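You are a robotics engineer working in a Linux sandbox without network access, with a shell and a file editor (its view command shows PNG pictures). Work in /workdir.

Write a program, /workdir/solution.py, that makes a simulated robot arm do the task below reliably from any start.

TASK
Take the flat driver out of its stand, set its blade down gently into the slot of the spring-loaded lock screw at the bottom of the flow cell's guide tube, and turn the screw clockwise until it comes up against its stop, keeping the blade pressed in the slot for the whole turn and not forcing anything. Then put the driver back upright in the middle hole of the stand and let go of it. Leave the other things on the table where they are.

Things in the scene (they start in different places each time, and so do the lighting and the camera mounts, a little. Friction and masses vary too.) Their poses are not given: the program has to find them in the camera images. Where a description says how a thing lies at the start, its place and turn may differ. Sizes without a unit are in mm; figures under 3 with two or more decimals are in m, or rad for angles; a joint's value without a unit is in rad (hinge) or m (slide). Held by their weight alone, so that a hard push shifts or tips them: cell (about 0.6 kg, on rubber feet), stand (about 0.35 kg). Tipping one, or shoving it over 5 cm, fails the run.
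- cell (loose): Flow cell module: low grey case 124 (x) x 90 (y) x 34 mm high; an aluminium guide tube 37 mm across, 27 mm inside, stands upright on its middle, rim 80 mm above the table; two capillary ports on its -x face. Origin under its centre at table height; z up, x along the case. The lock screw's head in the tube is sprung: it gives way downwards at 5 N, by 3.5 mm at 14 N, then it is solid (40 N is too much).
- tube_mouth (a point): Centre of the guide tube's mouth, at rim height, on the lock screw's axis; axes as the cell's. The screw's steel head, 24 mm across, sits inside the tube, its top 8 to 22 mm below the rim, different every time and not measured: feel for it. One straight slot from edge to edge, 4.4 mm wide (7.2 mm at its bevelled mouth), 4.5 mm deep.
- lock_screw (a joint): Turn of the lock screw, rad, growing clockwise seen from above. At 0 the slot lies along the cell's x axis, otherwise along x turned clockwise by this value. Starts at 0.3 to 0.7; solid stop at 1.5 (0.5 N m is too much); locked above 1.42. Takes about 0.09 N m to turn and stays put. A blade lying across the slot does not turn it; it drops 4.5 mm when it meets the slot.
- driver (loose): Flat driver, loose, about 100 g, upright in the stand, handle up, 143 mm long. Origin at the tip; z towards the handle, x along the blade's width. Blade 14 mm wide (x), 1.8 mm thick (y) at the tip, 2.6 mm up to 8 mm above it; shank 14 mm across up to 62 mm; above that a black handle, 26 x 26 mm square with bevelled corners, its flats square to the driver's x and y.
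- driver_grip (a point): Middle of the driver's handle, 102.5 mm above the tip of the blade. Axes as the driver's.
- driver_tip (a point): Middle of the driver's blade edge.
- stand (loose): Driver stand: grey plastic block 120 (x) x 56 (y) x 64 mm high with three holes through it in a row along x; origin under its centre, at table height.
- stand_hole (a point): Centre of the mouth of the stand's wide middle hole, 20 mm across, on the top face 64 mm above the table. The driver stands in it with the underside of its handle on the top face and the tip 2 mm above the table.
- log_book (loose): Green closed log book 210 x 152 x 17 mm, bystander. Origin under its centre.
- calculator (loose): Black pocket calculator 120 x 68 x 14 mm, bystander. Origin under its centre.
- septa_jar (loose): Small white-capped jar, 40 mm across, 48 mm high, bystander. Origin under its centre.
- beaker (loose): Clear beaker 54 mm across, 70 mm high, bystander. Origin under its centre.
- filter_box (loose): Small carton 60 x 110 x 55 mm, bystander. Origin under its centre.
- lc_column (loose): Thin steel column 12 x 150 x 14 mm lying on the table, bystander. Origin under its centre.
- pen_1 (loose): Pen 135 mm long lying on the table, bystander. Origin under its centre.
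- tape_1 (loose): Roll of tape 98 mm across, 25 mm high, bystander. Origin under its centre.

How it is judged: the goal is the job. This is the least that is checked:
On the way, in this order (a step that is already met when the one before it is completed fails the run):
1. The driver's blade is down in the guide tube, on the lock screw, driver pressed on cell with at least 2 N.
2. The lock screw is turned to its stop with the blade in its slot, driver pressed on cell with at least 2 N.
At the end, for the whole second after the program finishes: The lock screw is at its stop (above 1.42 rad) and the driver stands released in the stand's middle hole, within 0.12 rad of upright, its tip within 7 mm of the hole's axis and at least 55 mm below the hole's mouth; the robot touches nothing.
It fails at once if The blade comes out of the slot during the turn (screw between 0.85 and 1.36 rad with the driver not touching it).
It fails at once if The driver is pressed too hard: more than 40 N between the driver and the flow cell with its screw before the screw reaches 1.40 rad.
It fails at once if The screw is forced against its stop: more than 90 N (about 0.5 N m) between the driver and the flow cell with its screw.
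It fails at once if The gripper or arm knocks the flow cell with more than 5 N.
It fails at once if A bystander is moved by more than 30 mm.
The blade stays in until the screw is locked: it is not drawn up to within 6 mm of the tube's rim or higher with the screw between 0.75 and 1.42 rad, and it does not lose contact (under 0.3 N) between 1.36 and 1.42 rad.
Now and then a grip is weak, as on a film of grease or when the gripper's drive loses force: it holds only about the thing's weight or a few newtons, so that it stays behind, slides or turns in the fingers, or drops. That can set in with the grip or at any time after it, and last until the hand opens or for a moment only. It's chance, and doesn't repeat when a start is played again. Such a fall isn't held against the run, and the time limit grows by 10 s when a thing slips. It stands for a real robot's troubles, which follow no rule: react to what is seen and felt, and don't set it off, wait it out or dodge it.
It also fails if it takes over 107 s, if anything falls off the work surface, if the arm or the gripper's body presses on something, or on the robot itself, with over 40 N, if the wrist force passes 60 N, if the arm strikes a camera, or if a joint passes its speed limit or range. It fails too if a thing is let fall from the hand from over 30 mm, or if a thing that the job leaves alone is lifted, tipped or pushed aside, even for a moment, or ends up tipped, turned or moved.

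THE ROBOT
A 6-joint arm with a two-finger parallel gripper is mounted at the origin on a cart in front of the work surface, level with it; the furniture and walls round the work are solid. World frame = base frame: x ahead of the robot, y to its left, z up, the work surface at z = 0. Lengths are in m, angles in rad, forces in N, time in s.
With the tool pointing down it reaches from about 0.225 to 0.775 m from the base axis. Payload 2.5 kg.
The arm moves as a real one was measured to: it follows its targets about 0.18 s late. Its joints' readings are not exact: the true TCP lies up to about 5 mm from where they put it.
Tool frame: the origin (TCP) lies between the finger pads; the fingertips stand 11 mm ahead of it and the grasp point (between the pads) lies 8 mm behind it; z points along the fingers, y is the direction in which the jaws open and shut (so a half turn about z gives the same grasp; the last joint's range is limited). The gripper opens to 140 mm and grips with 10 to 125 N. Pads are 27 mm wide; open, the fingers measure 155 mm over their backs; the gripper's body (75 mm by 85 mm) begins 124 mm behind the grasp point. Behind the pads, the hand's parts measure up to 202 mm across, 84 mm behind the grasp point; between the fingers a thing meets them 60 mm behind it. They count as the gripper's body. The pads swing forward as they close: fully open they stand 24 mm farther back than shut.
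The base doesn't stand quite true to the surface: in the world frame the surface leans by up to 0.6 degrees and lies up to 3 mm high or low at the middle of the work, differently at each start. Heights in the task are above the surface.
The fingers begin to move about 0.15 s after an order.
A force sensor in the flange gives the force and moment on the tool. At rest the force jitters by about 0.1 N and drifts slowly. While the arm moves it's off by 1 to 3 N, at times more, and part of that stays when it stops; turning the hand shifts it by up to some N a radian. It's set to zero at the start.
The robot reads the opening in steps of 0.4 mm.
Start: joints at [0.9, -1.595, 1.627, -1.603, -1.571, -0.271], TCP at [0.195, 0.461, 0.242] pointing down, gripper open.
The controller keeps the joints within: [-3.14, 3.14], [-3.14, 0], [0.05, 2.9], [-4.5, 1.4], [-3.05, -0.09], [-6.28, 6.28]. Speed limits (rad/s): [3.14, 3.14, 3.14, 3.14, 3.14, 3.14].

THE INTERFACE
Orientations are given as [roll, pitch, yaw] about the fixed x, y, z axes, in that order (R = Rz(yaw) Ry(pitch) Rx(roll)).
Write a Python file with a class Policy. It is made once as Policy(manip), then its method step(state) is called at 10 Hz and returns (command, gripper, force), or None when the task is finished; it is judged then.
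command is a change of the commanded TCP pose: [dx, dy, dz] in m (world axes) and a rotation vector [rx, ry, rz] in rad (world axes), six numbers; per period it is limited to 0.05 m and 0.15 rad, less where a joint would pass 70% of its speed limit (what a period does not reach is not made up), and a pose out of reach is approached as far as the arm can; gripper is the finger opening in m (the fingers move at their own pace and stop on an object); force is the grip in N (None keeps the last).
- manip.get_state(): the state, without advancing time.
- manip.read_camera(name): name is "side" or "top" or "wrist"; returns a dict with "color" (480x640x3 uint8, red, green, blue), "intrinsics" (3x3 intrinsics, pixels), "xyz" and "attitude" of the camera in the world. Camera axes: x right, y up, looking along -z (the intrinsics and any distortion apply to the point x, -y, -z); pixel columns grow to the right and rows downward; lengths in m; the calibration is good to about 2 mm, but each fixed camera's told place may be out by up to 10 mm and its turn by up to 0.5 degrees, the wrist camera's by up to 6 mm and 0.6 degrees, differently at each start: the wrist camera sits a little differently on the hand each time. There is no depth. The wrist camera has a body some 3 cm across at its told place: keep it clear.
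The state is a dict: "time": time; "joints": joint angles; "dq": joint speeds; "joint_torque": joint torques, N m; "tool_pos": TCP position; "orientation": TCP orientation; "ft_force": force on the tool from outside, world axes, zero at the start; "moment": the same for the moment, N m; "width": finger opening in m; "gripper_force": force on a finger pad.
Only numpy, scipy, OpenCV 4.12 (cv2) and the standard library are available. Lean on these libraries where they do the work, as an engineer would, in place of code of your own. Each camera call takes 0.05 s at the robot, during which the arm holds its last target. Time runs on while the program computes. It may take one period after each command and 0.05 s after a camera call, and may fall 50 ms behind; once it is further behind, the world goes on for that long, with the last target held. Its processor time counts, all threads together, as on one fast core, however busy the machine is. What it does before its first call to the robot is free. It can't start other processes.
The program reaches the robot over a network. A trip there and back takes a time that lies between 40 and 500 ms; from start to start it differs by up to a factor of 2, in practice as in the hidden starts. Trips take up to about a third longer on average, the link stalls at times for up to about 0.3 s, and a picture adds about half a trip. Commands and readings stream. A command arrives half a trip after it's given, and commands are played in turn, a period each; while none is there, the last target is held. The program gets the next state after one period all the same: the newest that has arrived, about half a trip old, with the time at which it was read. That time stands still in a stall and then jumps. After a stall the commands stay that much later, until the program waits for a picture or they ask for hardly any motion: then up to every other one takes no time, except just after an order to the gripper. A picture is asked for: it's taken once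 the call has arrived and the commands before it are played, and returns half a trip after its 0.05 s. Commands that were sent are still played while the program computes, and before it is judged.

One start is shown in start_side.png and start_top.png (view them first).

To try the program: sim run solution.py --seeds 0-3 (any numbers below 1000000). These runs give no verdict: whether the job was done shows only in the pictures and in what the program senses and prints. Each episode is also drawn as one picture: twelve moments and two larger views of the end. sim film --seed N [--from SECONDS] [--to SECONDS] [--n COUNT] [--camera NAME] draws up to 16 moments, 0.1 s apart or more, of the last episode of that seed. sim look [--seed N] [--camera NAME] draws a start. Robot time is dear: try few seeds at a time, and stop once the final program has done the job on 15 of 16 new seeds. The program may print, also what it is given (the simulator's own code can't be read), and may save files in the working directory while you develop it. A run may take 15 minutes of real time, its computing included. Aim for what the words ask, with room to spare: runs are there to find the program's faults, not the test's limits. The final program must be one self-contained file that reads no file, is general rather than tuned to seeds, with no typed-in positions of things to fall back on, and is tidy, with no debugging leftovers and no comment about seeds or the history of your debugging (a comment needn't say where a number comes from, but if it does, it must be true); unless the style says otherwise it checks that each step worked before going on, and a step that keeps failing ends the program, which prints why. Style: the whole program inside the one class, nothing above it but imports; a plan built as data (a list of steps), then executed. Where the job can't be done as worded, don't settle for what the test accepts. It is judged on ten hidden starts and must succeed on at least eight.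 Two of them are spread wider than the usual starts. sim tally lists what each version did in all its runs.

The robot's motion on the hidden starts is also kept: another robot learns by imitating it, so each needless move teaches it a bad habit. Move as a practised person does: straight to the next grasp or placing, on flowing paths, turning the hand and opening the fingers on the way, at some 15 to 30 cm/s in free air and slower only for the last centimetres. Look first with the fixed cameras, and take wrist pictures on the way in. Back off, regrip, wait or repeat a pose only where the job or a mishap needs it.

View /workdir/start_side.png

View /workdir/start_top.png

```bash
cd /workdir; ls -la; sim --help; sim run --help; sim look --help; sim film --help; nproc; python3 -V
```

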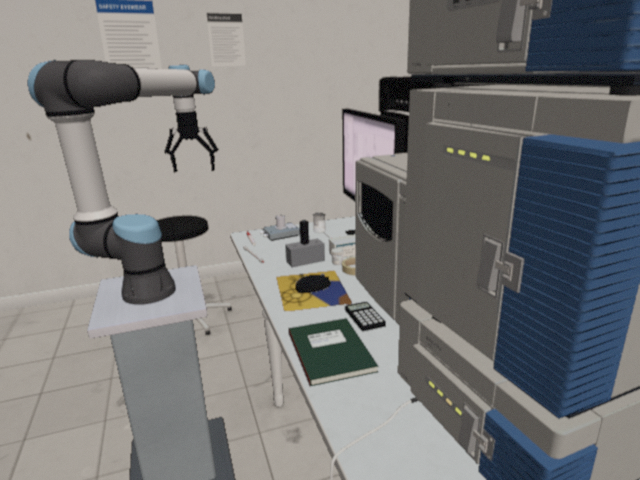

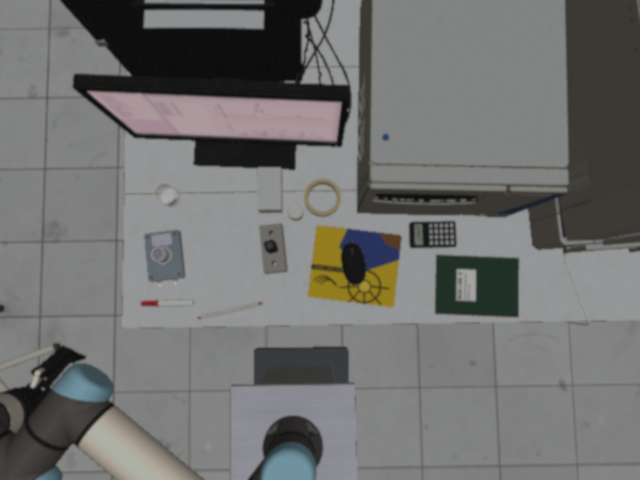

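```text
total 776
drwxr-xr-x  3 agent agent   4096 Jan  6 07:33 .
drwxr-xr-x 23 root  root    4096 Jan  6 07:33 ..
drwxr-xr-x  2 agent agent   4096 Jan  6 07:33 pics
-rw-r--r--  1 agent agent 458047 Jan  1  1970 start_side.png
-rw-r--r--  1 agent agent 322948 Jan  1  1970 start_top.png
usage: sim [-h] {run,look,film,tally} ...

positional arguments:
  {run,look,film,tally}

options:
  -h, --help            show this help message and exit
usage: sim run [-h] [--seeds SEEDS] [--film] program

positional arguments:
  program

options:
  -h, --help     show this help message and exit
  --seeds SEEDS
  --film
usage: sim look [-h] [--seed SEED] [--camera CAMERA]

options:
  -h, --help       show this help message and exit
  --seed SEED
  --camera CAMERA
usage: sim film [-h] [--seed SEED] [--from START] [--to STOP] [--n N]
                [--camera CAMERA]

options:
  -h, --help       show this help message and exit
  --seed SEED
  --from START
  --to STOP
  --n N
  --camera CAMERA
4
Python 3.13.15
```

```bash
cd /workdir; ls pics; for s in 0 1 2 3 4 5; do sim look --seed $s --camera top; done; sim look --seed 0 --camera wrist; sim look --seed 0; ls pics; sim tally; python3 -c "import matplotlib; print(matplotlib.__version__)"; pip list 2>/dev/null
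```

```text
picture: /workdir/pics/look_1.png
picture: /workdir/pics/look_2.png
picture: /workdir/pics/look_3.png
picture: /workdir/pics/look_4.png
picture: /workdir/pics/look_5.png
picture: /workdir/pics/look_6.png
picture: /workdir/pics/look_7.png
picture: /workdir/pics/look_8.png
look_1.png
look_2.png
look_3.png
look_4.png
look_5.png
look_6.png
look_7.png
look_8.png
no runs yet
Traceback (most recent call last):
  File "<string>", line 1, in <module>
    import matplotlib; print(matplotlib.__version__)
    ^^^^^^^^^^^^^^^^^
ModuleNotFoundError: No module named 'matplotlib'
```

```bash
cd /workdir; python3 -c "
import cv2,numpy as np
im=[cv2.imread(f'pics/look_{i}.png') for i in range(1,7)]
print(im[0].shape)
cv2.imwrite('m.png',np.vstack([np.hstack(im[:3]),np.hstack(im[3:])]))"
```

View /workdir/m.png

View /workdir/pics/look_7.png

```text
(480, 640, 3)
```

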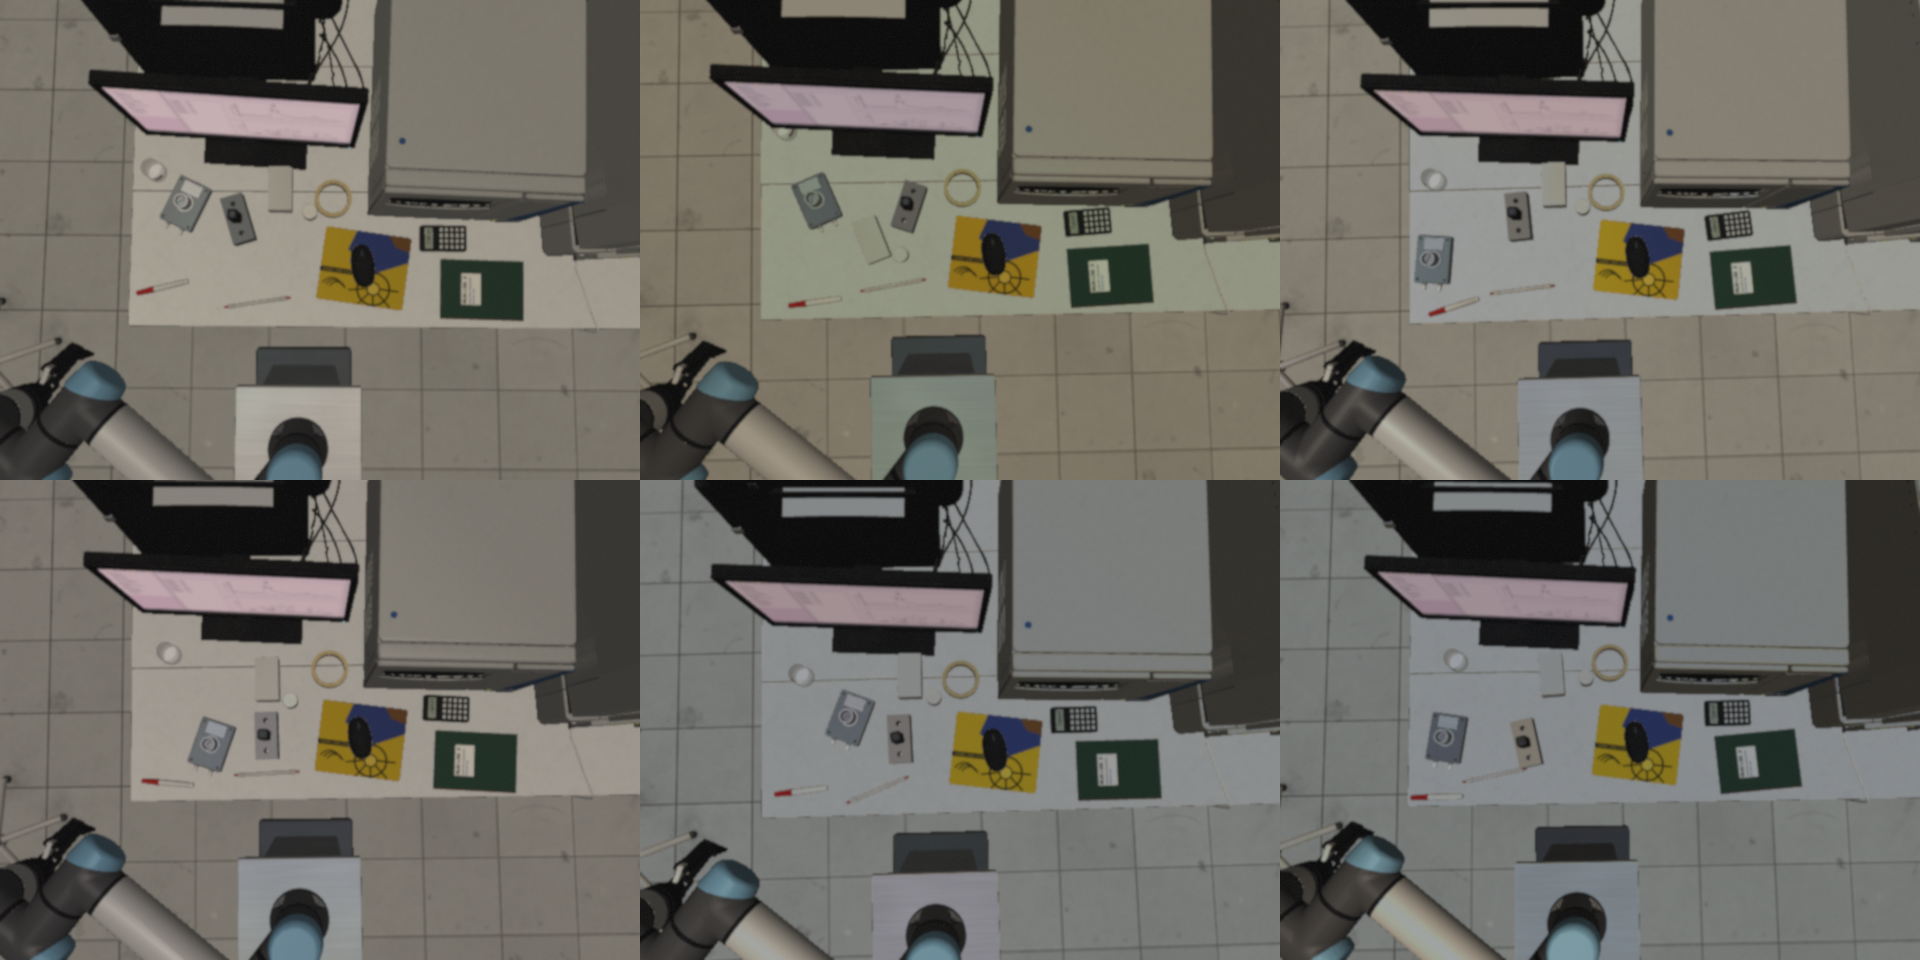

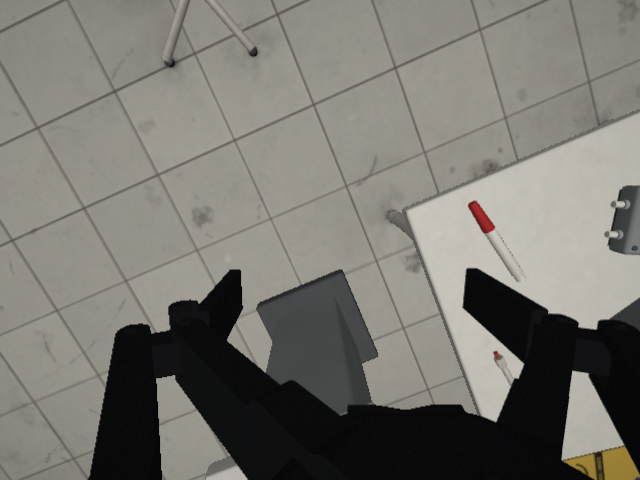

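```bash
cd /workdir; mkdir -p d; cat > probe0.py <<'E'
import numpy as np, pickle, time, os
class Policy:
    def __init__(s, m):
        s.m=m
        st=m.get_state(); print(st)
        out={'st':st}
        for c in ('top','side','wrist'):
            r=m.read_camera(c); out[c]=r
            print(c,{k:v for k,v in r.items() if k!='color'}, m.get_state()['time'])
        print(os.getcwd(), [a for a in dir(m) if a[0]!='_'])
        pickle.dump(out,open('/workdir/d/p0_%d.pkl'%(time.time()*1000),'wb'))
    def step(s,st):
        print(st['time'])
        return None
E
time sim run probe0.py --seeds 0-1; ls d
```

```text
seed 0: ran (1.91 s)
  peaks (forces smoothed over 0.04 s; joint_speed as a share of its limit): {'wrist_N': 0.02, 'joint_speed': 0.0}
  printed:
    {'time': 0.0, 'joints': array([ 0.899688, -1.5945  ,  1.627224, -1.6035  , -1.5708  , -0.27132 ]), 'dq': array([ 4.98386671e-04, -4.17127418e-04, -1.61576292e-05, -1.04456267e-03,
           -4.45202333e-04, -1.85525962e-04]), 'joint_torque': array([-1.33474909e-02, -2.28149608e+01, -2.37109813e+01, -2.64366618e+00,
           -2.09365330e-02,  1.89215765e-03]), 'tool_pos': array([0.19461475, 0.46057088, 0.24218706]), 'orientation': array([-3.14159074e+00,  2.05676309e-05,  1.17100800e+00]), 'ft_force': array([0., 0., 0.]), 'moment': array([-4.61706673e-05, -6.49636040e-04,  3.92971597e-04]), 'gripper_force': 0.0, 'width': 0.14001}
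    top {'intrinsics': array([[539.23976997,   0.        , 315.30928144],
           [  0.        , 539.23976997, 235.94459186],
           [  0.        ,   0.        ,   1.        ]]), 'xyz': array([ 0.41938182, -0.04614639,  1.4029174 ]), 'attitude': array([ 0.08538135,  0.00418033, -1.5709659 ])} 0.15
    side {'intrinsics': array([[449.63558913,   0.        , 323.64287658],
           [  0.        , 449.63558913, 241.9379194 ],
           [  0.        ,   0.        ,   1.        ]]), 'xyz': array([ 0.08930192, -1.30246126,  0.58989088]), 'attitude': array([ 1.20619532,  0.02716984, -0.33942257])} 0.35
    wrist {'intrinsics': array([[331.78578485,   0.        , 316.6553668 ],
           [  0.        , 331.78578485, 241.80747399],
           [  0.        ,   0.        ,   1.        ]]), 'xyz': array([0.20138896, 0.53139784, 0.45549322]), 'attitude': array([-2.08344440e-01,  2.24808382e-04, -3.98756096e-01])} 0.5583
    /workdir ['Unreachable', 'get_state', 'read_camera']
    0.5583
seed 1: ran (1.88 s)
  peaks (forces smoothed over 0.04 s; joint_speed as a share of its limit): {'wrist_N': 0.03, 'joint_speed': 0.0}
  printed:
    {'time': 0.0, 'joints': array([ 0.8997  , -1.5945  ,  1.6272  , -1.603512, -1.5708  , -0.271296]), 'dq': array([-0.00013291,  0.00027488, -0.00023594, -0.00136052,  0.00181745,
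            0.00049546]), 'joint_torque': array([-2.31699587e-01, -2.23972102e+01, -2.37323157e+01, -2.66170739e+00,
           -2.02903700e-02,  4.40718779e-03]), 'tool_pos': array([0.19461687, 0.46058284, 0.24220006]), 'orientation': array([ 3.14158491e+00, -1.41156018e-05,  1.17099600e+00]), 'ft_force': array([0., 0., 0.]), 'moment': array([0.00752965, 0.00501948, 0.00283726]), 'gripper_force': 0.0, 'width': 0.14001}
    top {'intrinsics': array([[539.23976997,   0.        , 315.30928144],
           [  0.        , 539.23976997, 235.94459186],
           [  0.        ,   0.        ,   1.        ]]), 'xyz': array([ 0.42550016, -0.04675599,  1.39317846]), 'attitude': array([ 0.05309178, -0.00347927, -1.58991059])} 0.1417
    side {'intrinsics': array([[449.63558913,   0.        , 323.64287658],
           [  0.        , 449.63558913, 241.9379194 ],
           [  0.        ,   0.        ,   1.        ]]), 'xyz': array([ 0.11202973, -1.29424315,  0.62169072]), 'attitude': array([ 1.16419748,  0.01904398, -0.32844189])} 0.3417
    wrist {'intrinsics': array([[331.78578485,   0.        , 316.6553668 ],
           [  0.        , 331.78578485, 241.80747399],
           [  0.        ,   0.        ,   1.        ]]), 'xyz': array([0.20139145, 0.5313965 , 0.45549378]), 'attitude': array([-2.08344438e-01,  2.24718270e-04, -3.98756296e-01])} 0.5333
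    /workdir ['Unreachable', 'get_state', 'read_camera']
    0.5333
2 run
p0_1799220912376.pkl
p0_1799220913765.pkl

real	0m11.161s
user	0m0.048s
sys	0m0.043s
```

```bash
cd /workdir; cat > u.py <<'E'
import numpy as np, cv2, pickle, glob
from scipy.spatial.transform import Rotation as Rot
def Rc(c): return Rot.from_euler('xyz',c['attitude']).as_matrix()@np.diag([1,-1,-1])
def back(c,uv,z):
    d=Rc(c)@np.linalg.solve(c['intrinsics'],[uv[0],uv[1],1]); return c['xyz']+d*(z-c['xyz'][2])/d[2]
def proj(c,P):
    q=(np.atleast_2d(P)-c['xyz'])@Rc(c)@c['intrinsics'].T; return q[:,:2]/q[:,2:]
E
python3 -c "
from u import *
D=[pickle.load(open(f,'rb')) for f in sorted(glob.glob('d/p0*'))]
t=D[0]['top']
print('cell',back(t,(183,201),.08),'handle',back(t,(234,216),.145))
for z in (.1,.15,.2,.4,.45,.5): print(z,back(t,(148,132),z),back(t,(352,146),z),back(t,(90,80),z),back(t,(366,98),z))
print(back(t,(205,162),0),back(t,(130,324),0),back(t,(370,213),0))
im=[cv2.imread(f'pics/look_{i}.png')[140:320,110:330] if i!=2 else cv2.imread(f'pics/look_{i}.png')[140:320,110:330] for i in range(1,7)]
im=[cv2.resize(i,None,fx=3,fy=3,interpolation=cv2.INTER_CUBIC) for i in im]
cv2.imwrite('m.png',np.vstack([np.hstack(im[:3]),np.hstack(im[3:])]))"
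```

View /workdir/m.png

```text
cell [0.58685357 0.26914979 0.08      ] handle [0.54166314 0.13546059 0.145     ]
0.1 [0.75404542 0.34805686 0.1       ] [ 0.71069862 -0.14564883  0.1       ] [0.88476915 0.48879328 0.1       ] [ 0.82815748 -0.18243188  0.1       ]
0.15 [0.7413424  0.33279165 0.15      ] [ 0.69967158 -0.1418252   0.15      ] [0.86701178 0.46808658 0.15      ] [ 0.81258896 -0.17718605  0.15      ]
0.2 [0.72863939 0.31752644 0.2       ] [ 0.68864455 -0.13800156  0.2       ] [0.84925441 0.44737988 0.2       ] [ 0.79702045 -0.17194022  0.2       ]
0.4 [0.67782734 0.2564656  0.4       ] [ 0.64453641 -0.12270702  0.4       ] [0.77822493 0.36455306 0.4       ] [ 0.7347464 -0.1509569  0.4      ]
0.45 [0.66512433 0.24120038 0.45      ] [ 0.63350938 -0.11888339  0.45      ] [0.76046756 0.34384636 0.45      ] [ 0.71917789 -0.14571107  0.45      ]
0.5 [0.65242131 0.22593517 0.5       ] [ 0.62248235 -0.11505975  0.5       ] [0.74271019 0.32313965 0.5       ] [ 0.70360937 -0.14046524  0.5       ]
[0.69768461 0.23053424 0.        ] [0.28254528 0.42597305 0.        ] [ 0.55633728 -0.19600203  0.        ]
```

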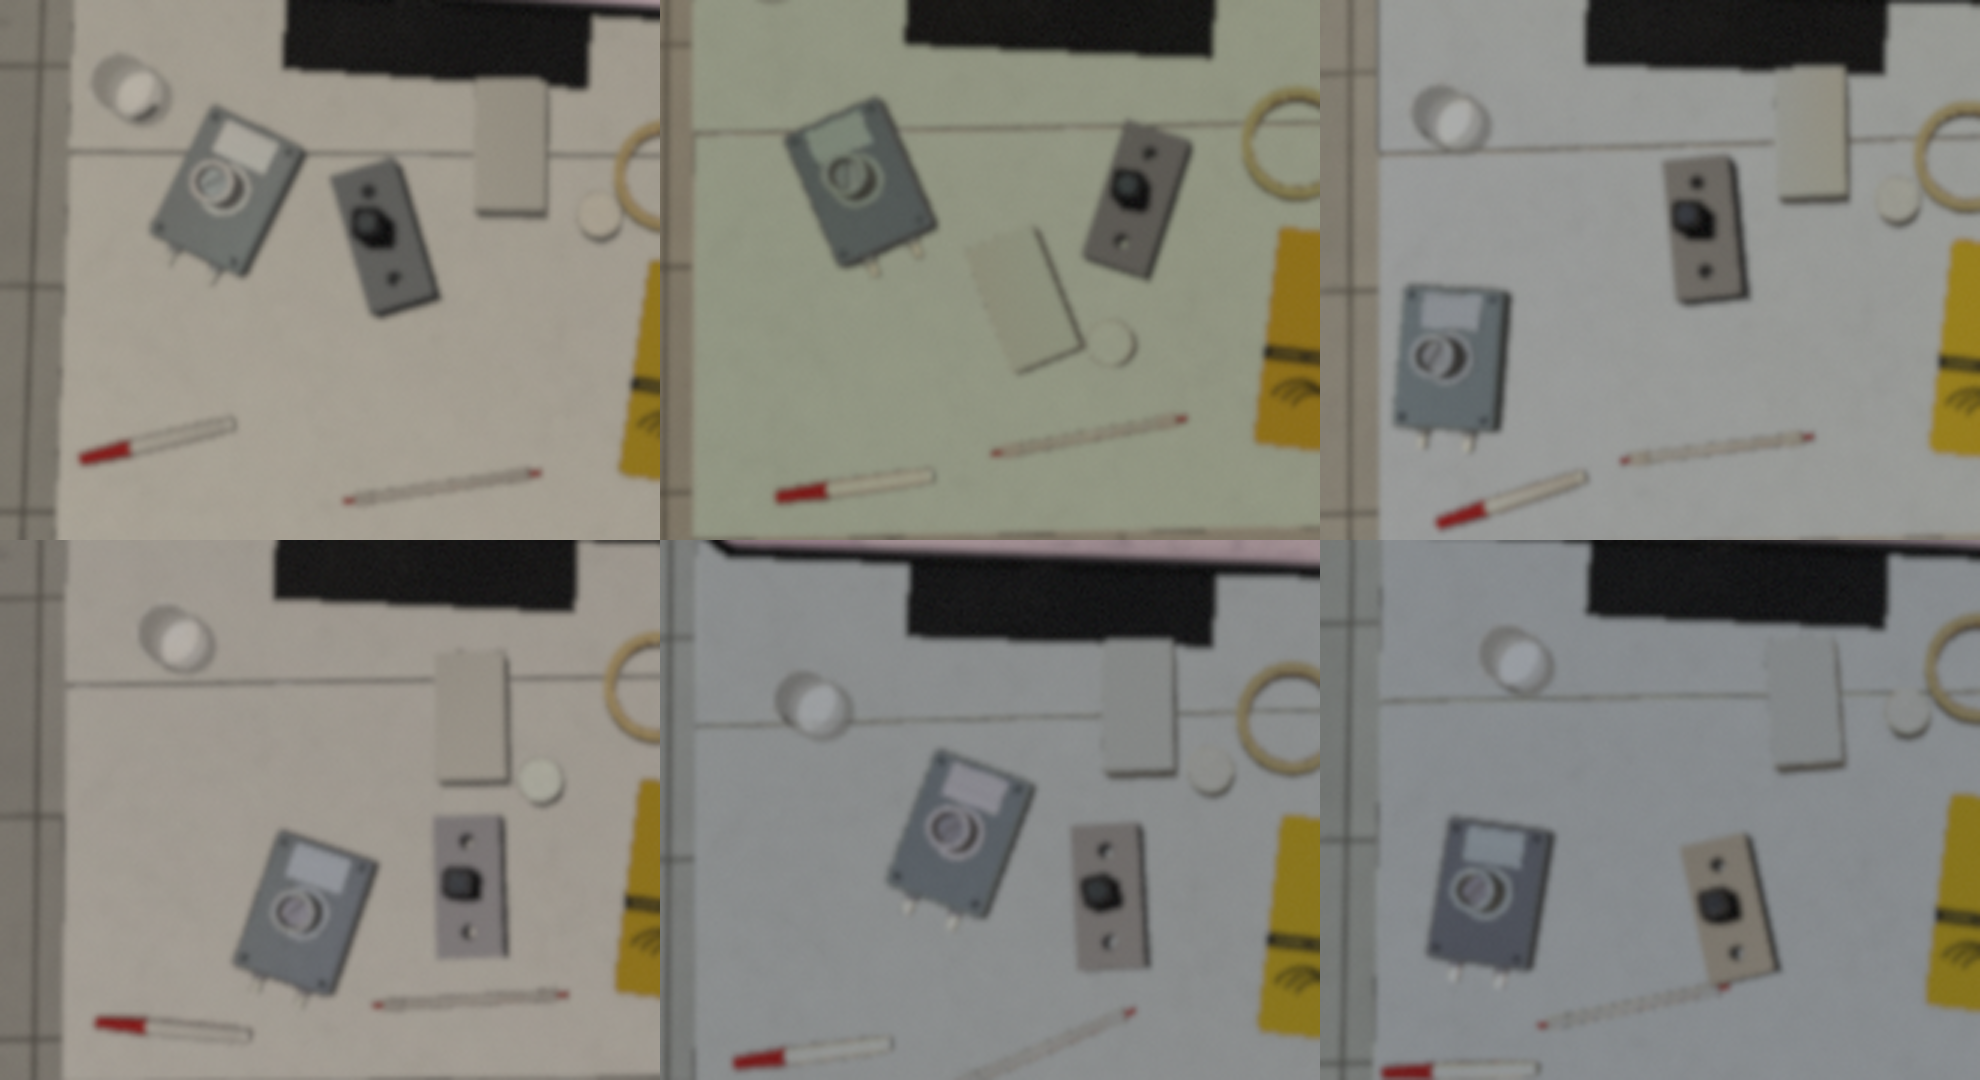

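```bash
cd /workdir; mkdir -p tops; for s in $(seq 100 147); do f=$(sim look --seed $s --camera top | awk '{print $2}'); mv $f tops/$s.png; done; python3 -c "
import cv2,numpy as np,glob
im=[cv2.imread(f)[120:330,100:340] for f in sorted(glob.glob('tops/*.png'))]
cv2.imwrite('m.png',np.vstack([np.hstack(im[i:i+8]) for i in range(0,48,8)]))"
```

View /workdir/m.png

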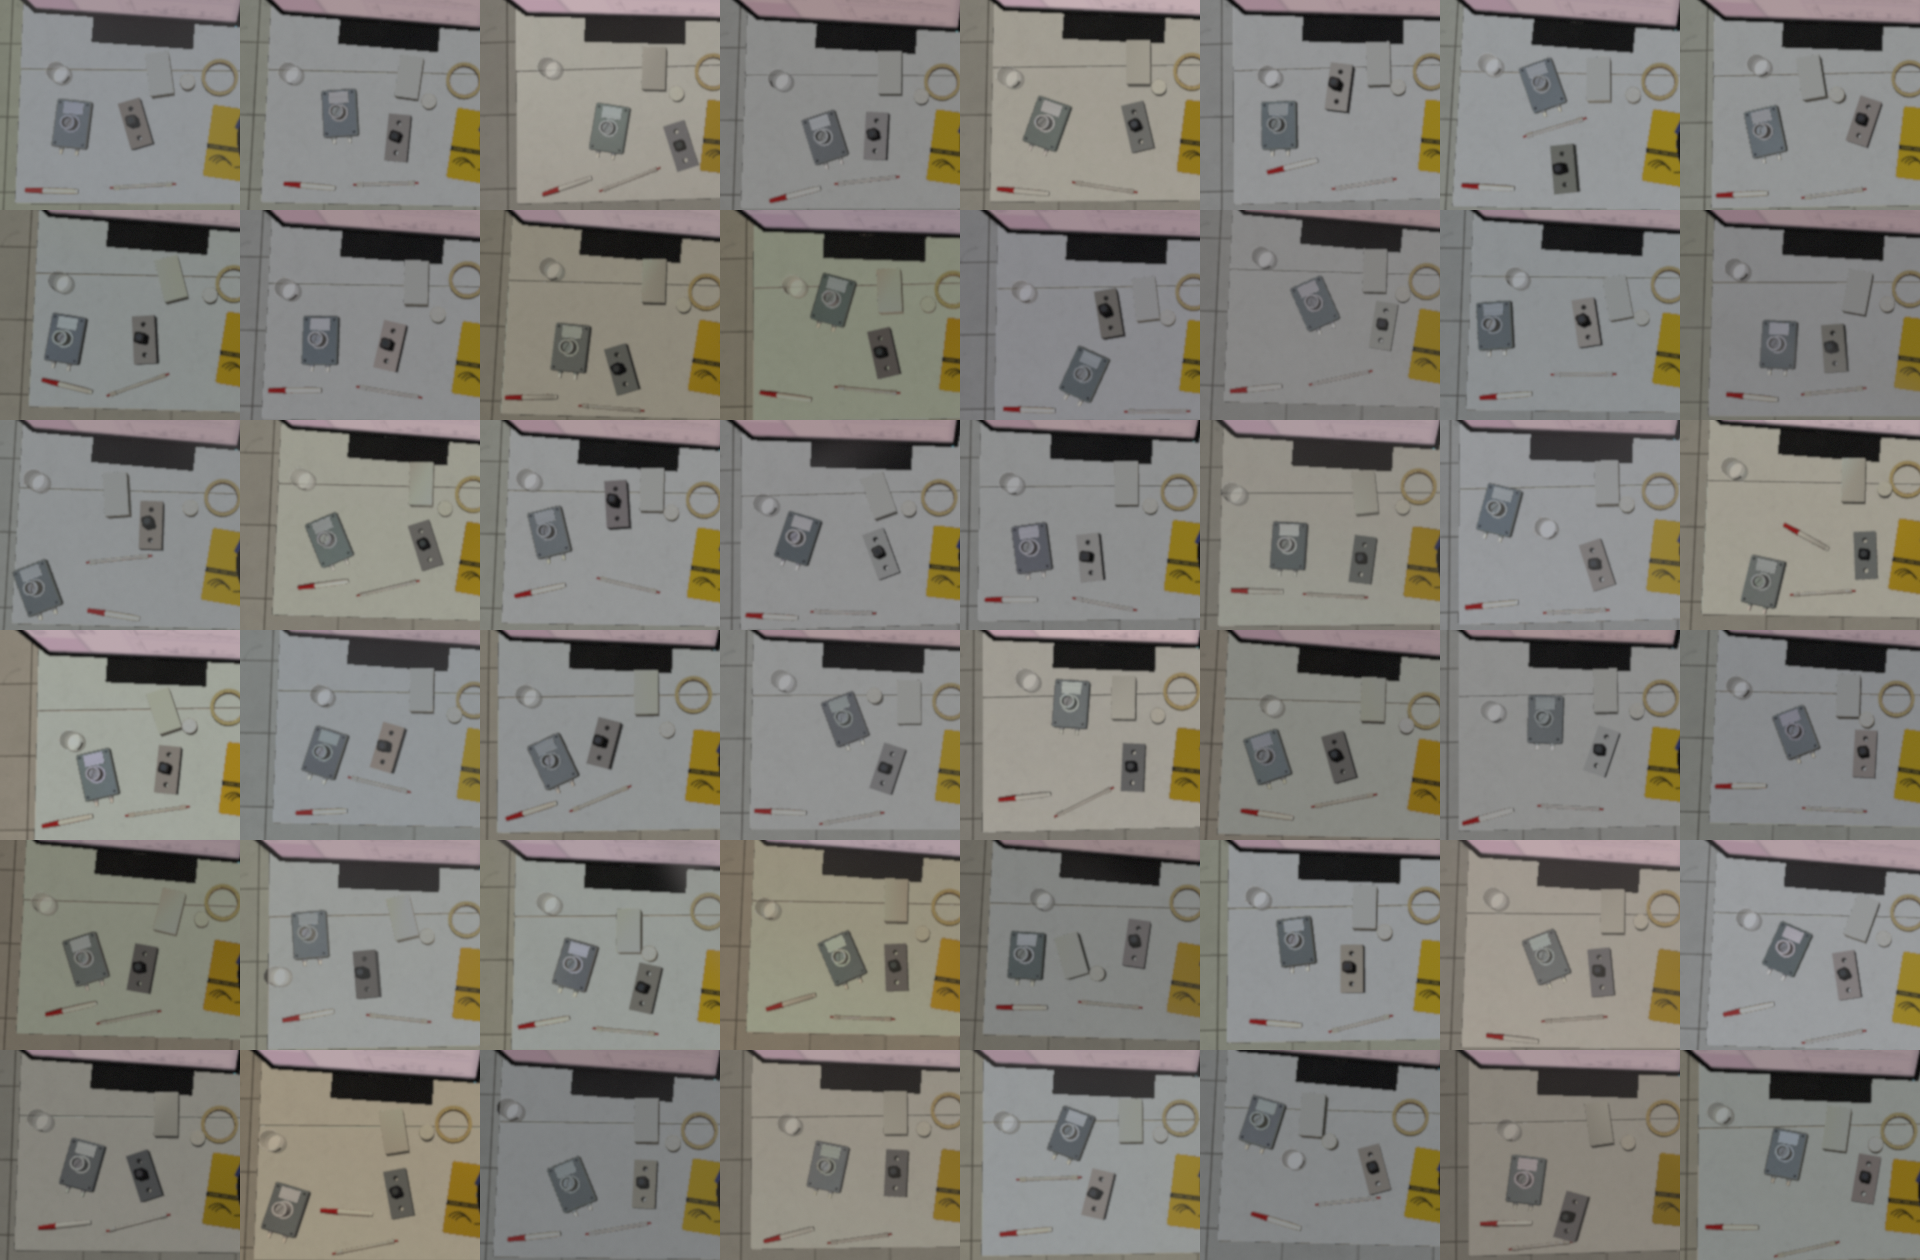

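```bash
cd /workdir; cat > top.py <<'E'
from u import *
import time
STEP=.003; X0,Y0=.22,-.45; NX,NY=190,330
def plan_view(cam,z):
    gx,gy=np.meshgrid(X0+STEP*np.arange(NX),Y0+STEP*np.arange(NY))
    uv=proj(cam,np.c_[gx.ravel(),gy.ravel(),np.full(gx.size,z)]).astype(np.float32).reshape(NY,NX,2)
    return cv2.remap(np.log(cam['color'].astype(np.float32)+10),uv,None,cv2.INTER_LINEAR,borderMode=cv2.BORDER_REPLICATE)
def disc(d):
    n=int(d/STEP)|1; return cv2.getStructuringElement(cv2.MORPH_ELLIPSE,(n,n))
def find(cam,size,cue):
    v=plan_view(cam,size[2])
    gx,gy=(cv2.Sobel(v,-1,*o)/8 for o in((1,0),(0,1)))
    n=(gx*gx+gy*gy).mean(2)+.025**2
    c,s=(gx*gx-gy*gy).mean(2)/n,(2*gx*gy).mean(2)/n
    kx,ky=np.meshgrid(*[STEP*np.arange(-28,29)]*2)
    best=(-1,)
    for a in np.arange(-np.pi/2,np.pi/2,np.pi/36):
        u,w=np.abs(kx*np.cos(a)+ky*np.sin(a))-size[0]/2,np.abs(ky*np.cos(a)-kx*np.sin(a))-size[1]/2
        k=np.exp(-(u/STEP)**2)*(w<0)-np.exp(-(w/STEP)**2)*(u<0)
        r=cv2.filter2D(c*np.float32(np.cos(2*a))+s*np.float32(np.sin(2*a)),-1,(k/np.abs(k).sum()).astype(np.float32))*cue
        _,m,_,l=cv2.minMaxLoc(r)
        if m>best[0]: best=(m,X0+STEP*l[0],Y0+STEP*l[1],a,r)
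    return best
def detect(cam):
    g=plan_view(cam,.12).mean(2)
    dark=cv2.morphologyEx(cv2.morphologyEx(g,cv2.MORPH_BLACKHAT,disc(.05)),cv2.MORPH_OPEN,disc(.015))
    st=find(cam,(.12,.056,.064),np.clip(dark/.3,0,1))
    g=plan_view(cam,.08).mean(2)
    r=np.hypot(*np.meshgrid(*[STEP*np.arange(-10,11)]*2))
    ring=cv2.matchTemplate(cv2.copyMakeBorder(g,10,10,10,10,cv2.BORDER_REPLICATE),np.exp(-((r-.016)/.004)**2).astype(np.float32),cv2.TM_CCOEFF_NORMED)
    ce=find(cam,(.124,.09,.034),np.clip(cv2.dilate(ring,disc(.009))/.3,0,1))
    return st,ce
if __name__=='__main__':
    cam=pickle.load(open(sorted(glob.glob('d/p0*'))[0],'rb'))['top']; out=[]
    for f in sorted(glob.glob('tops/*.png')):
        im=cv2.imread(f); cam['color']=im[...,::-1].copy(); t=time.process_time()
        res=detect(cam); s=f+' %.2f'%(time.process_time()-t)
        for b,sz in zip(res,((.12,.056,.064),(.124,.09,.034))):
            r=b[4].copy(); cv2.circle(r,(int((b[1]-X0)/STEP),int((b[2]-Y0)/STEP)),25,0,-1)
            s+=' | %.2f (2nd %.2f) %.3f %.3f %.2f'%(b[0],r.max(),*b[1:4])
            P=Rot.from_euler('z',b[3]).apply(np.array([[1,1,2],[1,-1,2],[-1,-1,2],[-1,1,2]])*sz/2)+[b[1],b[2],0]
            cv2.polylines(im,[proj(cam,P).round().astype(np.int32)],True,(0,0,255))
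        print(s); out.append(im[120:330,100:340])
    cv2.imwrite('m.png',np.vstack([np.hstack(out[i:i+8]) for i in range(0,48,8)]))
E
python3 top.py
```

View /workdir/m.png

```text
tops/100.png 1.57 | 0.84 (2nd 0.31) 0.481 0.144 0.26 | 0.52 (2nd 0.34) 0.355 -0.366 -0.09
tops/101.png 1.52 | 0.81 (2nd 0.49) 0.445 0.090 -0.09 | 0.56 (2nd 0.39) 0.337 -0.387 -0.09
tops/102.png 1.52 | 0.87 (2nd 0.37) 0.424 -0.015 0.26 | 0.61 (2nd 0.45) 0.382 -0.426 -1.57
tops/103.png 1.55 | 0.79 (2nd 0.42) 0.451 0.096 -0.09 | 0.57 (2nd 0.49) 0.331 -0.369 -0.00
tops/104.png 1.54 | 0.83 (2nd 0.43) 0.472 0.039 0.17 | 0.67 (2nd 0.39) 0.364 -0.429 -0.00
tops/105.png 1.60 | 0.74 (2nd 0.46) 0.571 0.138 -0.17 | 0.48 (2nd 0.47) 0.367 -0.426 -1.57
tops/106.png 1.51 | 0.88 (2nd 0.37) 0.370 0.177 0.09 | 0.54 (2nd 0.39) 0.337 -0.372 -0.17
tops/107.png 1.51 | 0.81 (2nd 0.31) 0.484 0.024 -0.35 | 0.61 (2nd 0.44) 0.367 -0.426 -1.57
tops/108.png 1.51 | 0.81 (2nd 0.53) 0.466 0.123 0.09 | 0.58 (2nd 0.48) 0.358 -0.429 -1.57
tops/109.png 1.52 | 0.78 (2nd 0.42) 0.451 0.111 -0.26 | 0.61 (2nd 0.38) 0.472 0.288 -0.00
tops/110.png 1.52 | 0.85 (2nd 0.29) 0.394 0.129 0.26 | 0.55 (2nd 0.38) 0.334 -0.390 -0.09
tops/111.png 1.53 | 0.86 (2nd 0.52) 0.433 0.075 0.17 | 0.83 (2nd 0.33) 0.568 0.204 -0.26
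tops/112.png 1.53 | 0.84 (2nd 0.47) 0.529 0.111 0.17 | 0.80 (2nd 0.22) 0.382 0.180 -0.44
tops/113.png 1.55 | 0.62 (2nd 0.42) 0.499 0.024 -0.17 | 0.56 (2nd 0.28) 0.562 0.201 0.44
tops/114.png 1.53 | 0.73 (2nd 0.33) 0.508 0.120 0.17 | 0.51 (2nd 0.51) 0.499 -0.360 1.48
tops/115.png 1.52 | 0.79 (2nd 0.45) 0.445 0.099 0.09 | 0.70 (2nd 0.46) 0.457 0.243 -0.09
tops/116.png 1.50 | 0.80 (2nd 0.53) 0.526 0.105 -0.00 | 0.51 (2nd 0.27) 0.379 0.396 0.35
tops/117.png 1.52 | 0.90 (2nd 0.28) 0.475 0.021 0.26 | 0.53 (2nd 0.33) 0.349 -0.399 -0.09
tops/118.png 1.50 | 0.83 (2nd 0.45) 0.577 0.138 0.09 | 0.53 (2nd 0.42) 0.358 -0.420 -1.57
tops/119.png 1.51 | 0.72 (2nd 0.30) 0.454 0.081 0.35 | 0.67 (2nd 0.25) 0.502 0.294 -0.35
tops/120.png 1.52 | 0.72 (2nd 0.49) 0.448 0.162 0.09 | 0.61 (2nd 0.60) 0.475 0.309 0.09
tops/121.png 1.54 | 0.82 (2nd 0.42) 0.439 0.078 -0.17 | 0.64 (2nd 0.52) 0.481 0.267 -0.09
tops/122.png 1.55 | 0.76 (2nd 0.38) 0.427 0.093 0.26 | 0.53 (2nd 0.45) 0.385 -0.399 -1.48
tops/123.png 1.50 | 0.89 (2nd 0.50) 0.451 0.021 -0.00 | 0.56 (2nd 0.35) 0.361 -0.396 -0.09
tops/124.png 1.53 | 0.79 (2nd 0.45) 0.442 0.066 -0.09 | 0.65 (2nd 0.54) 0.322 -0.429 -0.00
tops/125.png 1.51 | 0.75 (2nd 0.46) 0.496 0.117 -0.26 | 0.45 (2nd 0.42) 0.385 -0.207 1.40
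tops/126.png 1.51 | 0.85 (2nd 0.32) 0.508 0.177 -0.26 | 0.66 (2nd 0.48) 0.382 -0.426 -1.57
tops/127.png 1.51 | 0.79 (2nd 0.30) 0.442 0.066 -0.35 | 0.68 (2nd 0.34) 0.574 0.177 0.35
tops/128.png 1.51 | 0.88 (2nd 0.43) 0.445 0.051 -0.09 | 0.60 (2nd 0.34) 0.613 0.210 -0.09
tops/129.png 1.52 | 0.88 (2nd 0.41) 0.472 0.135 0.26 | 0.59 (2nd 0.30) 0.481 0.324 0.35
tops/130.png 1.52 | 0.59 (2nd 0.52) 0.598 -0.240 1.48 | 0.73 (2nd 0.59) 0.574 0.225 -0.00
tops/131.png 1.55 | 0.78 (2nd 0.48) 0.478 0.021 -0.09 | 0.53 (2nd 0.39) 0.388 -0.399 -0.00
tops/132.png 1.54 | 0.83 (2nd 0.44) 0.469 0.126 -0.17 | 0.73 (2nd 0.27) 0.499 0.273 0.26
tops/133.png 1.52 | 0.81 (2nd 0.51) 0.457 0.168 0.09 | 0.56 (2nd 0.41) 0.562 0.315 0.09
tops/134.png 1.53 | 0.82 (2nd 0.43) 0.418 0.072 -0.26 | 0.66 (2nd 0.48) 0.358 -0.426 -1.57
tops/135.png 1.53 | 0.86 (2nd 0.47) 0.469 0.045 -0.00 | 0.78 (2nd 0.24) 0.499 0.183 0.44
tops/136.png 1.51 | 0.83 (2nd 0.46) 0.529 0.042 -0.17 | 0.56 (2nd 0.40) 0.343 -0.393 -0.00
tops/137.png 1.54 | 0.81 (2nd 0.53) 0.469 0.105 -0.00 | 0.70 (2nd 0.42) 0.544 0.249 0.09
tops/138.png 1.52 | 0.86 (2nd 0.52) 0.460 0.081 0.09 | 0.53 (2nd 0.34) 0.331 -0.393 -0.00
tops/139.png 1.53 | 0.76 (2nd 0.52) 0.451 0.069 0.09 | 0.76 (2nd 0.26) 0.523 0.219 -0.44
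tops/140.png 1.54 | 0.87 (2nd 0.38) 0.475 0.123 0.26 | 0.69 (2nd 0.33) 0.508 0.285 -0.26
tops/141.png 1.51 | 0.90 (2nd 0.46) 0.430 0.087 0.17 | 0.83 (2nd 0.30) 0.397 0.375 -0.35
tops/142.png 1.52 | 0.76 (2nd 0.46) 0.454 0.072 -0.09 | 0.60 (2nd 0.33) 0.463 0.261 0.35
tops/143.png 1.53 | 0.86 (2nd 0.42) 0.481 0.045 -0.09 | 0.51 (2nd 0.40) 0.382 -0.420 -1.57
tops/144.png 1.52 | 0.75 (2nd 0.34) 0.433 0.141 -0.26 | 0.64 (2nd 0.32) 0.586 0.210 -0.35
tops/145.png 1.52 | 0.82 (2nd 0.39) 0.490 0.048 0.26 | 0.58 (2nd 0.37) 0.358 -0.375 -0.00
tops/146.png 1.51 | 0.78 (2nd 0.34) 0.376 0.156 -0.26 | 0.58 (2nd 0.38) 0.469 0.276 -0.17
tops/147.png 1.55 | 0.85 (2nd 0.37) 0.466 0.021 -0.17 | 0.58 (2nd 0.38) 0.343 -0.378 -0.00
```

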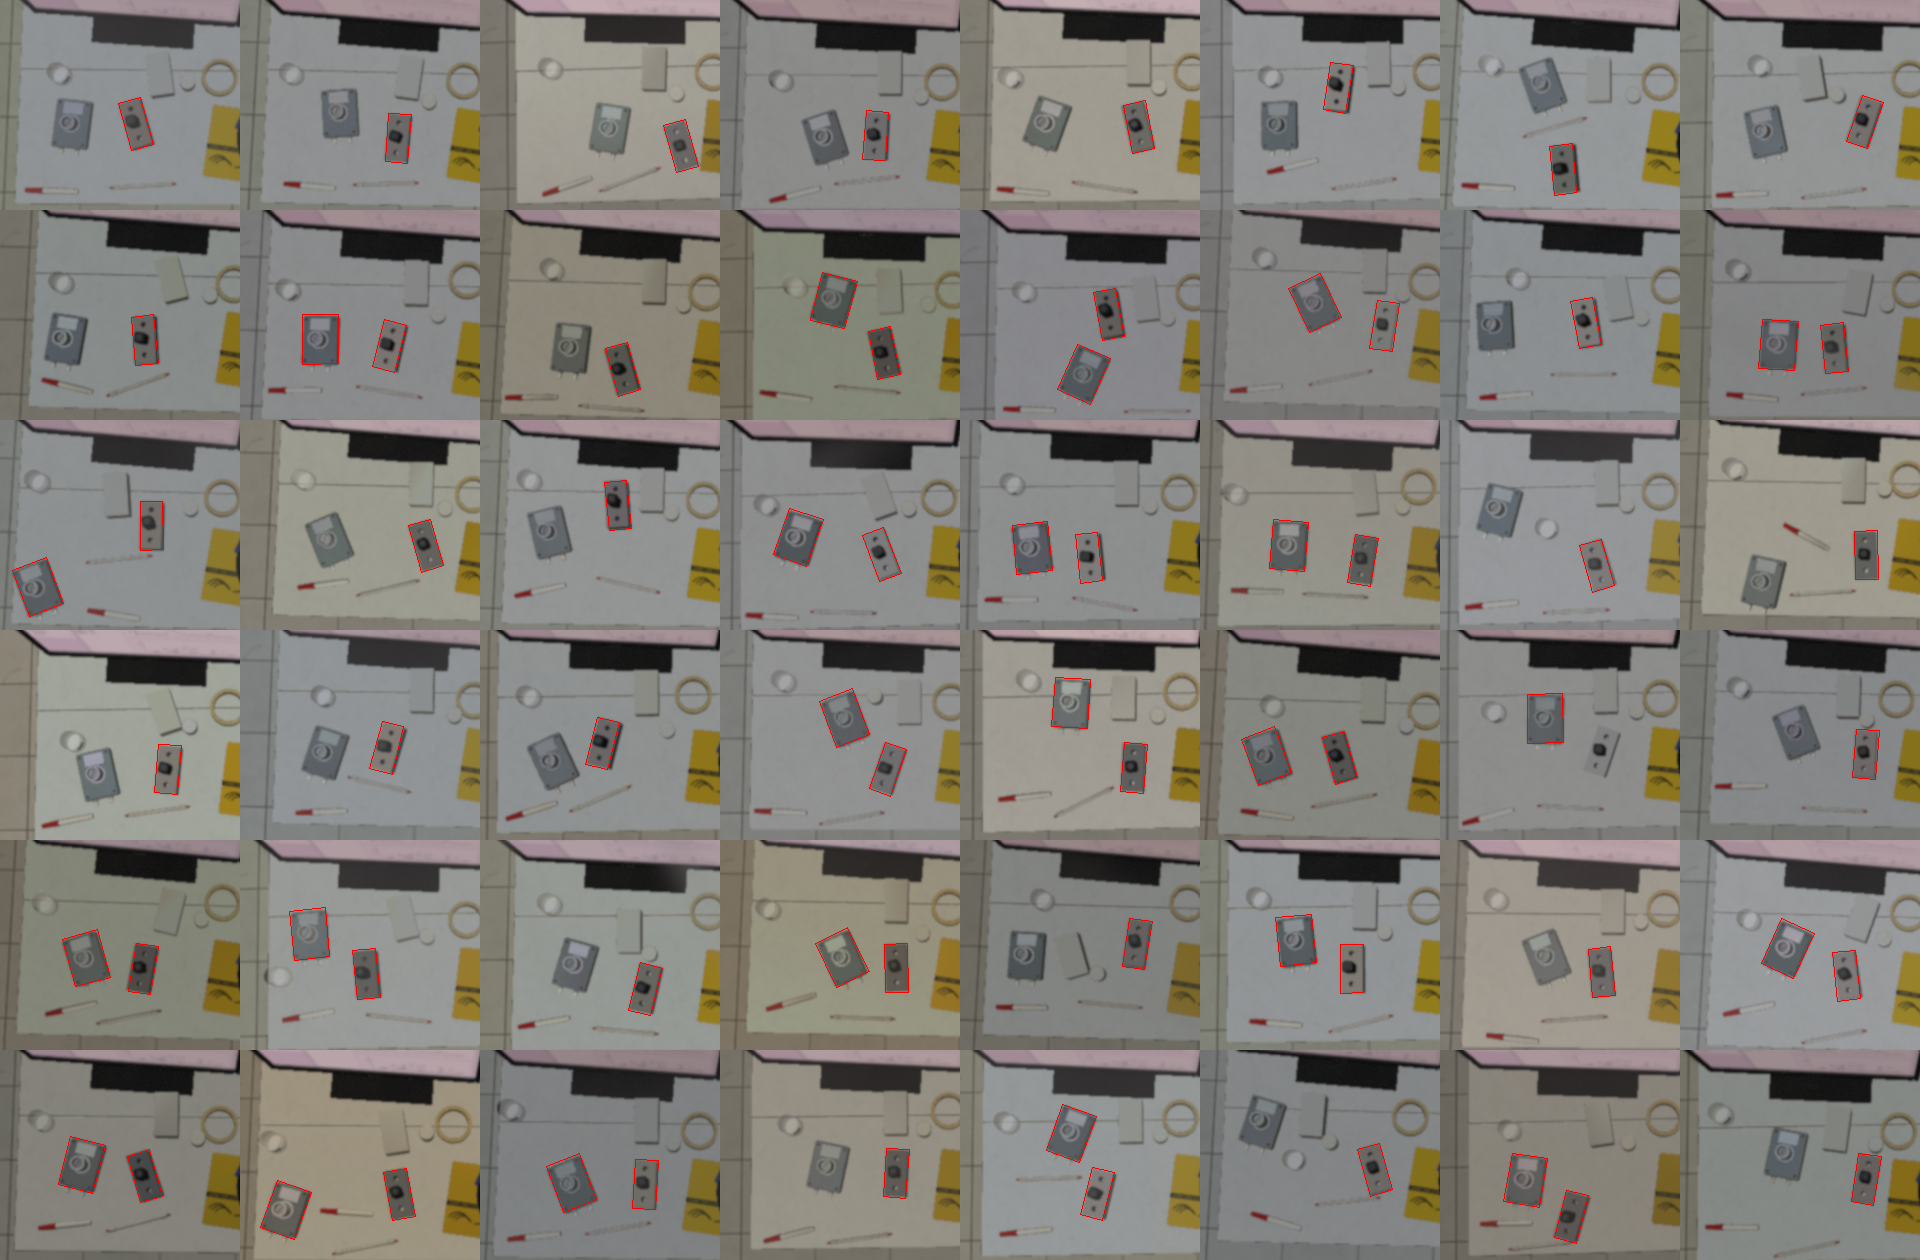

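```bash
cd /workdir; (echo "import numpy as np, cv2, pickle, time"; sed -n '2,$p' u.py; sed -n '3,/^if __name__/p' top.py | head -n -1 | sed 's/X0,Y0=.22,-.45; NX,NY=190,330/X0,Y0=.28,-.1; NX,NY=140,190/'; cat <<'E'
class Policy:
    def __init__(s,m):
        s.m=m; s.st=m.get_state(); s.p=s.st['tool_pos'].copy(); s.yaw=s.st['orientation'][2]; s.w=.14; s.f=40
        s.log=[]; s.pics=[]; s.g=s.run()
    def step(s,st):
        s.st=st; s.log.append((dict(st),s.p.copy(),s.yaw))
        try: d=next(s.g)
        except StopIteration:
            pickle.dump((s.log,s.pics),open('/workdir/d/p1_%d.pkl'%(time.time()*1000),'wb')); return None
        s.p=s.p+d[:3]; s.yaw+=d[3]
        return np.r_[d[:3],0,0,d[3]],s.w,s.f
    def move(s,p,yaw,v=.2):
        d=np.r_[np.array(p)-s.p,yaw-s.yaw]; n=int(max(np.linalg.norm(d[:3])/v,abs(d[3])/.9)*10)+4
        u=np.linspace(0,1,n+1); u=u*u*(3-2*u)
        for k in np.diff(u): yield d*k
    def wait(s,n):
        for _ in range(n): yield np.zeros(4)
    def pic(s,name,cam='wrist'):
        c=s.m.read_camera(cam); s.pics.append((name,c,s.m.get_state(),s.p.copy(),s.yaw)); return c
    def run(s):
        st,ce=detect(s.pic('top','top')); print(st[:4],ce[:4])
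        S=np.array(st[1:3]); C=np.array(ce[1:3]); s.w=.06
        def under(P,yaw,k=1): return P-k*Rot.from_euler('z',yaw).apply([.068,.021,0])[:2]
        yield from s.move([*under(C,.5),.19],.5); s.pic('cell moving'); yield from s.wait(5); s.pic('cell')
        yield from s.move([*S,.19],st[3]); s.pic('stand moving'); yield from s.wait(5); s.pic('stand')
        yield from s.move([*S,.12],st[3]); yield from s.wait(5); s.pic('low')
        s.w=0; s.f=20; yield from s.wait(14); s.pic('held')
        P=s.p.copy()
        yield from s.move([*S,.22],st[3]); yield from s.wait(5); s.pic('up'); s.pic('side','side')
        yield from s.move([*C,.22],ce[3]-.5); yield from s.wait(5); s.pic('over')
        yield from s.move([*C,.22],ce[3]-1.6); yield from s.wait(8); s.pic('over2')
E
) > probe1.py; sim run probe1.py --seeds 0-2
```

```text
seed 0: ran (16.88 s, 0.52 s of it while the program computed)
  peaks (forces smoothed over 0.04 s; joint_speed as a share of its limit): {'wrist_N': 3.03, 'joint_speed': 0.39}
  printed:
    (0.8275445103645325, 0.577, 0.152, np.float64(0.26179938779914735)) (0.48190876841545105, 0.6220000000000001, 0.29300000000000004, np.float64(-0.43633231299858366))
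seed 1: ran (16.69 s, 0.23 s of it while the program computed)
  peaks (forces smoothed over 0.04 s; joint_speed as a share of its limit): {'wrist_N': 1.83, 'joint_speed': 0.32}
  printed:
    (0.8245112299919128, 0.571, 0.062, np.float64(-0.3490658503988673)) (0.58290696144104, 0.601, 0.29900000000000004, np.float64(0.4363323129985801))
seed 2: ran (19.11 s, 0.19 s of it while the program computed)
  peaks (forces smoothed over 0.04 s; joint_speed as a share of its limit): {'wrist_N': 2.26, 'joint_speed': 0.43}
  printed:
    (0.832427978515625, 0.577, 0.146, np.float64(0.0872664625997146)) (0.5296885967254639, 0.6970000000000001, 0.398, np.float64(-1.5707963267948966))
seed 0 drawn, picture: /workdir/pics/film_5_0.png
seed 1 drawn, picture: /workdir/pics/film_5_1.png
seed 2 drawn, picture: /workdir/pics/film_5_2.png
3 run
```

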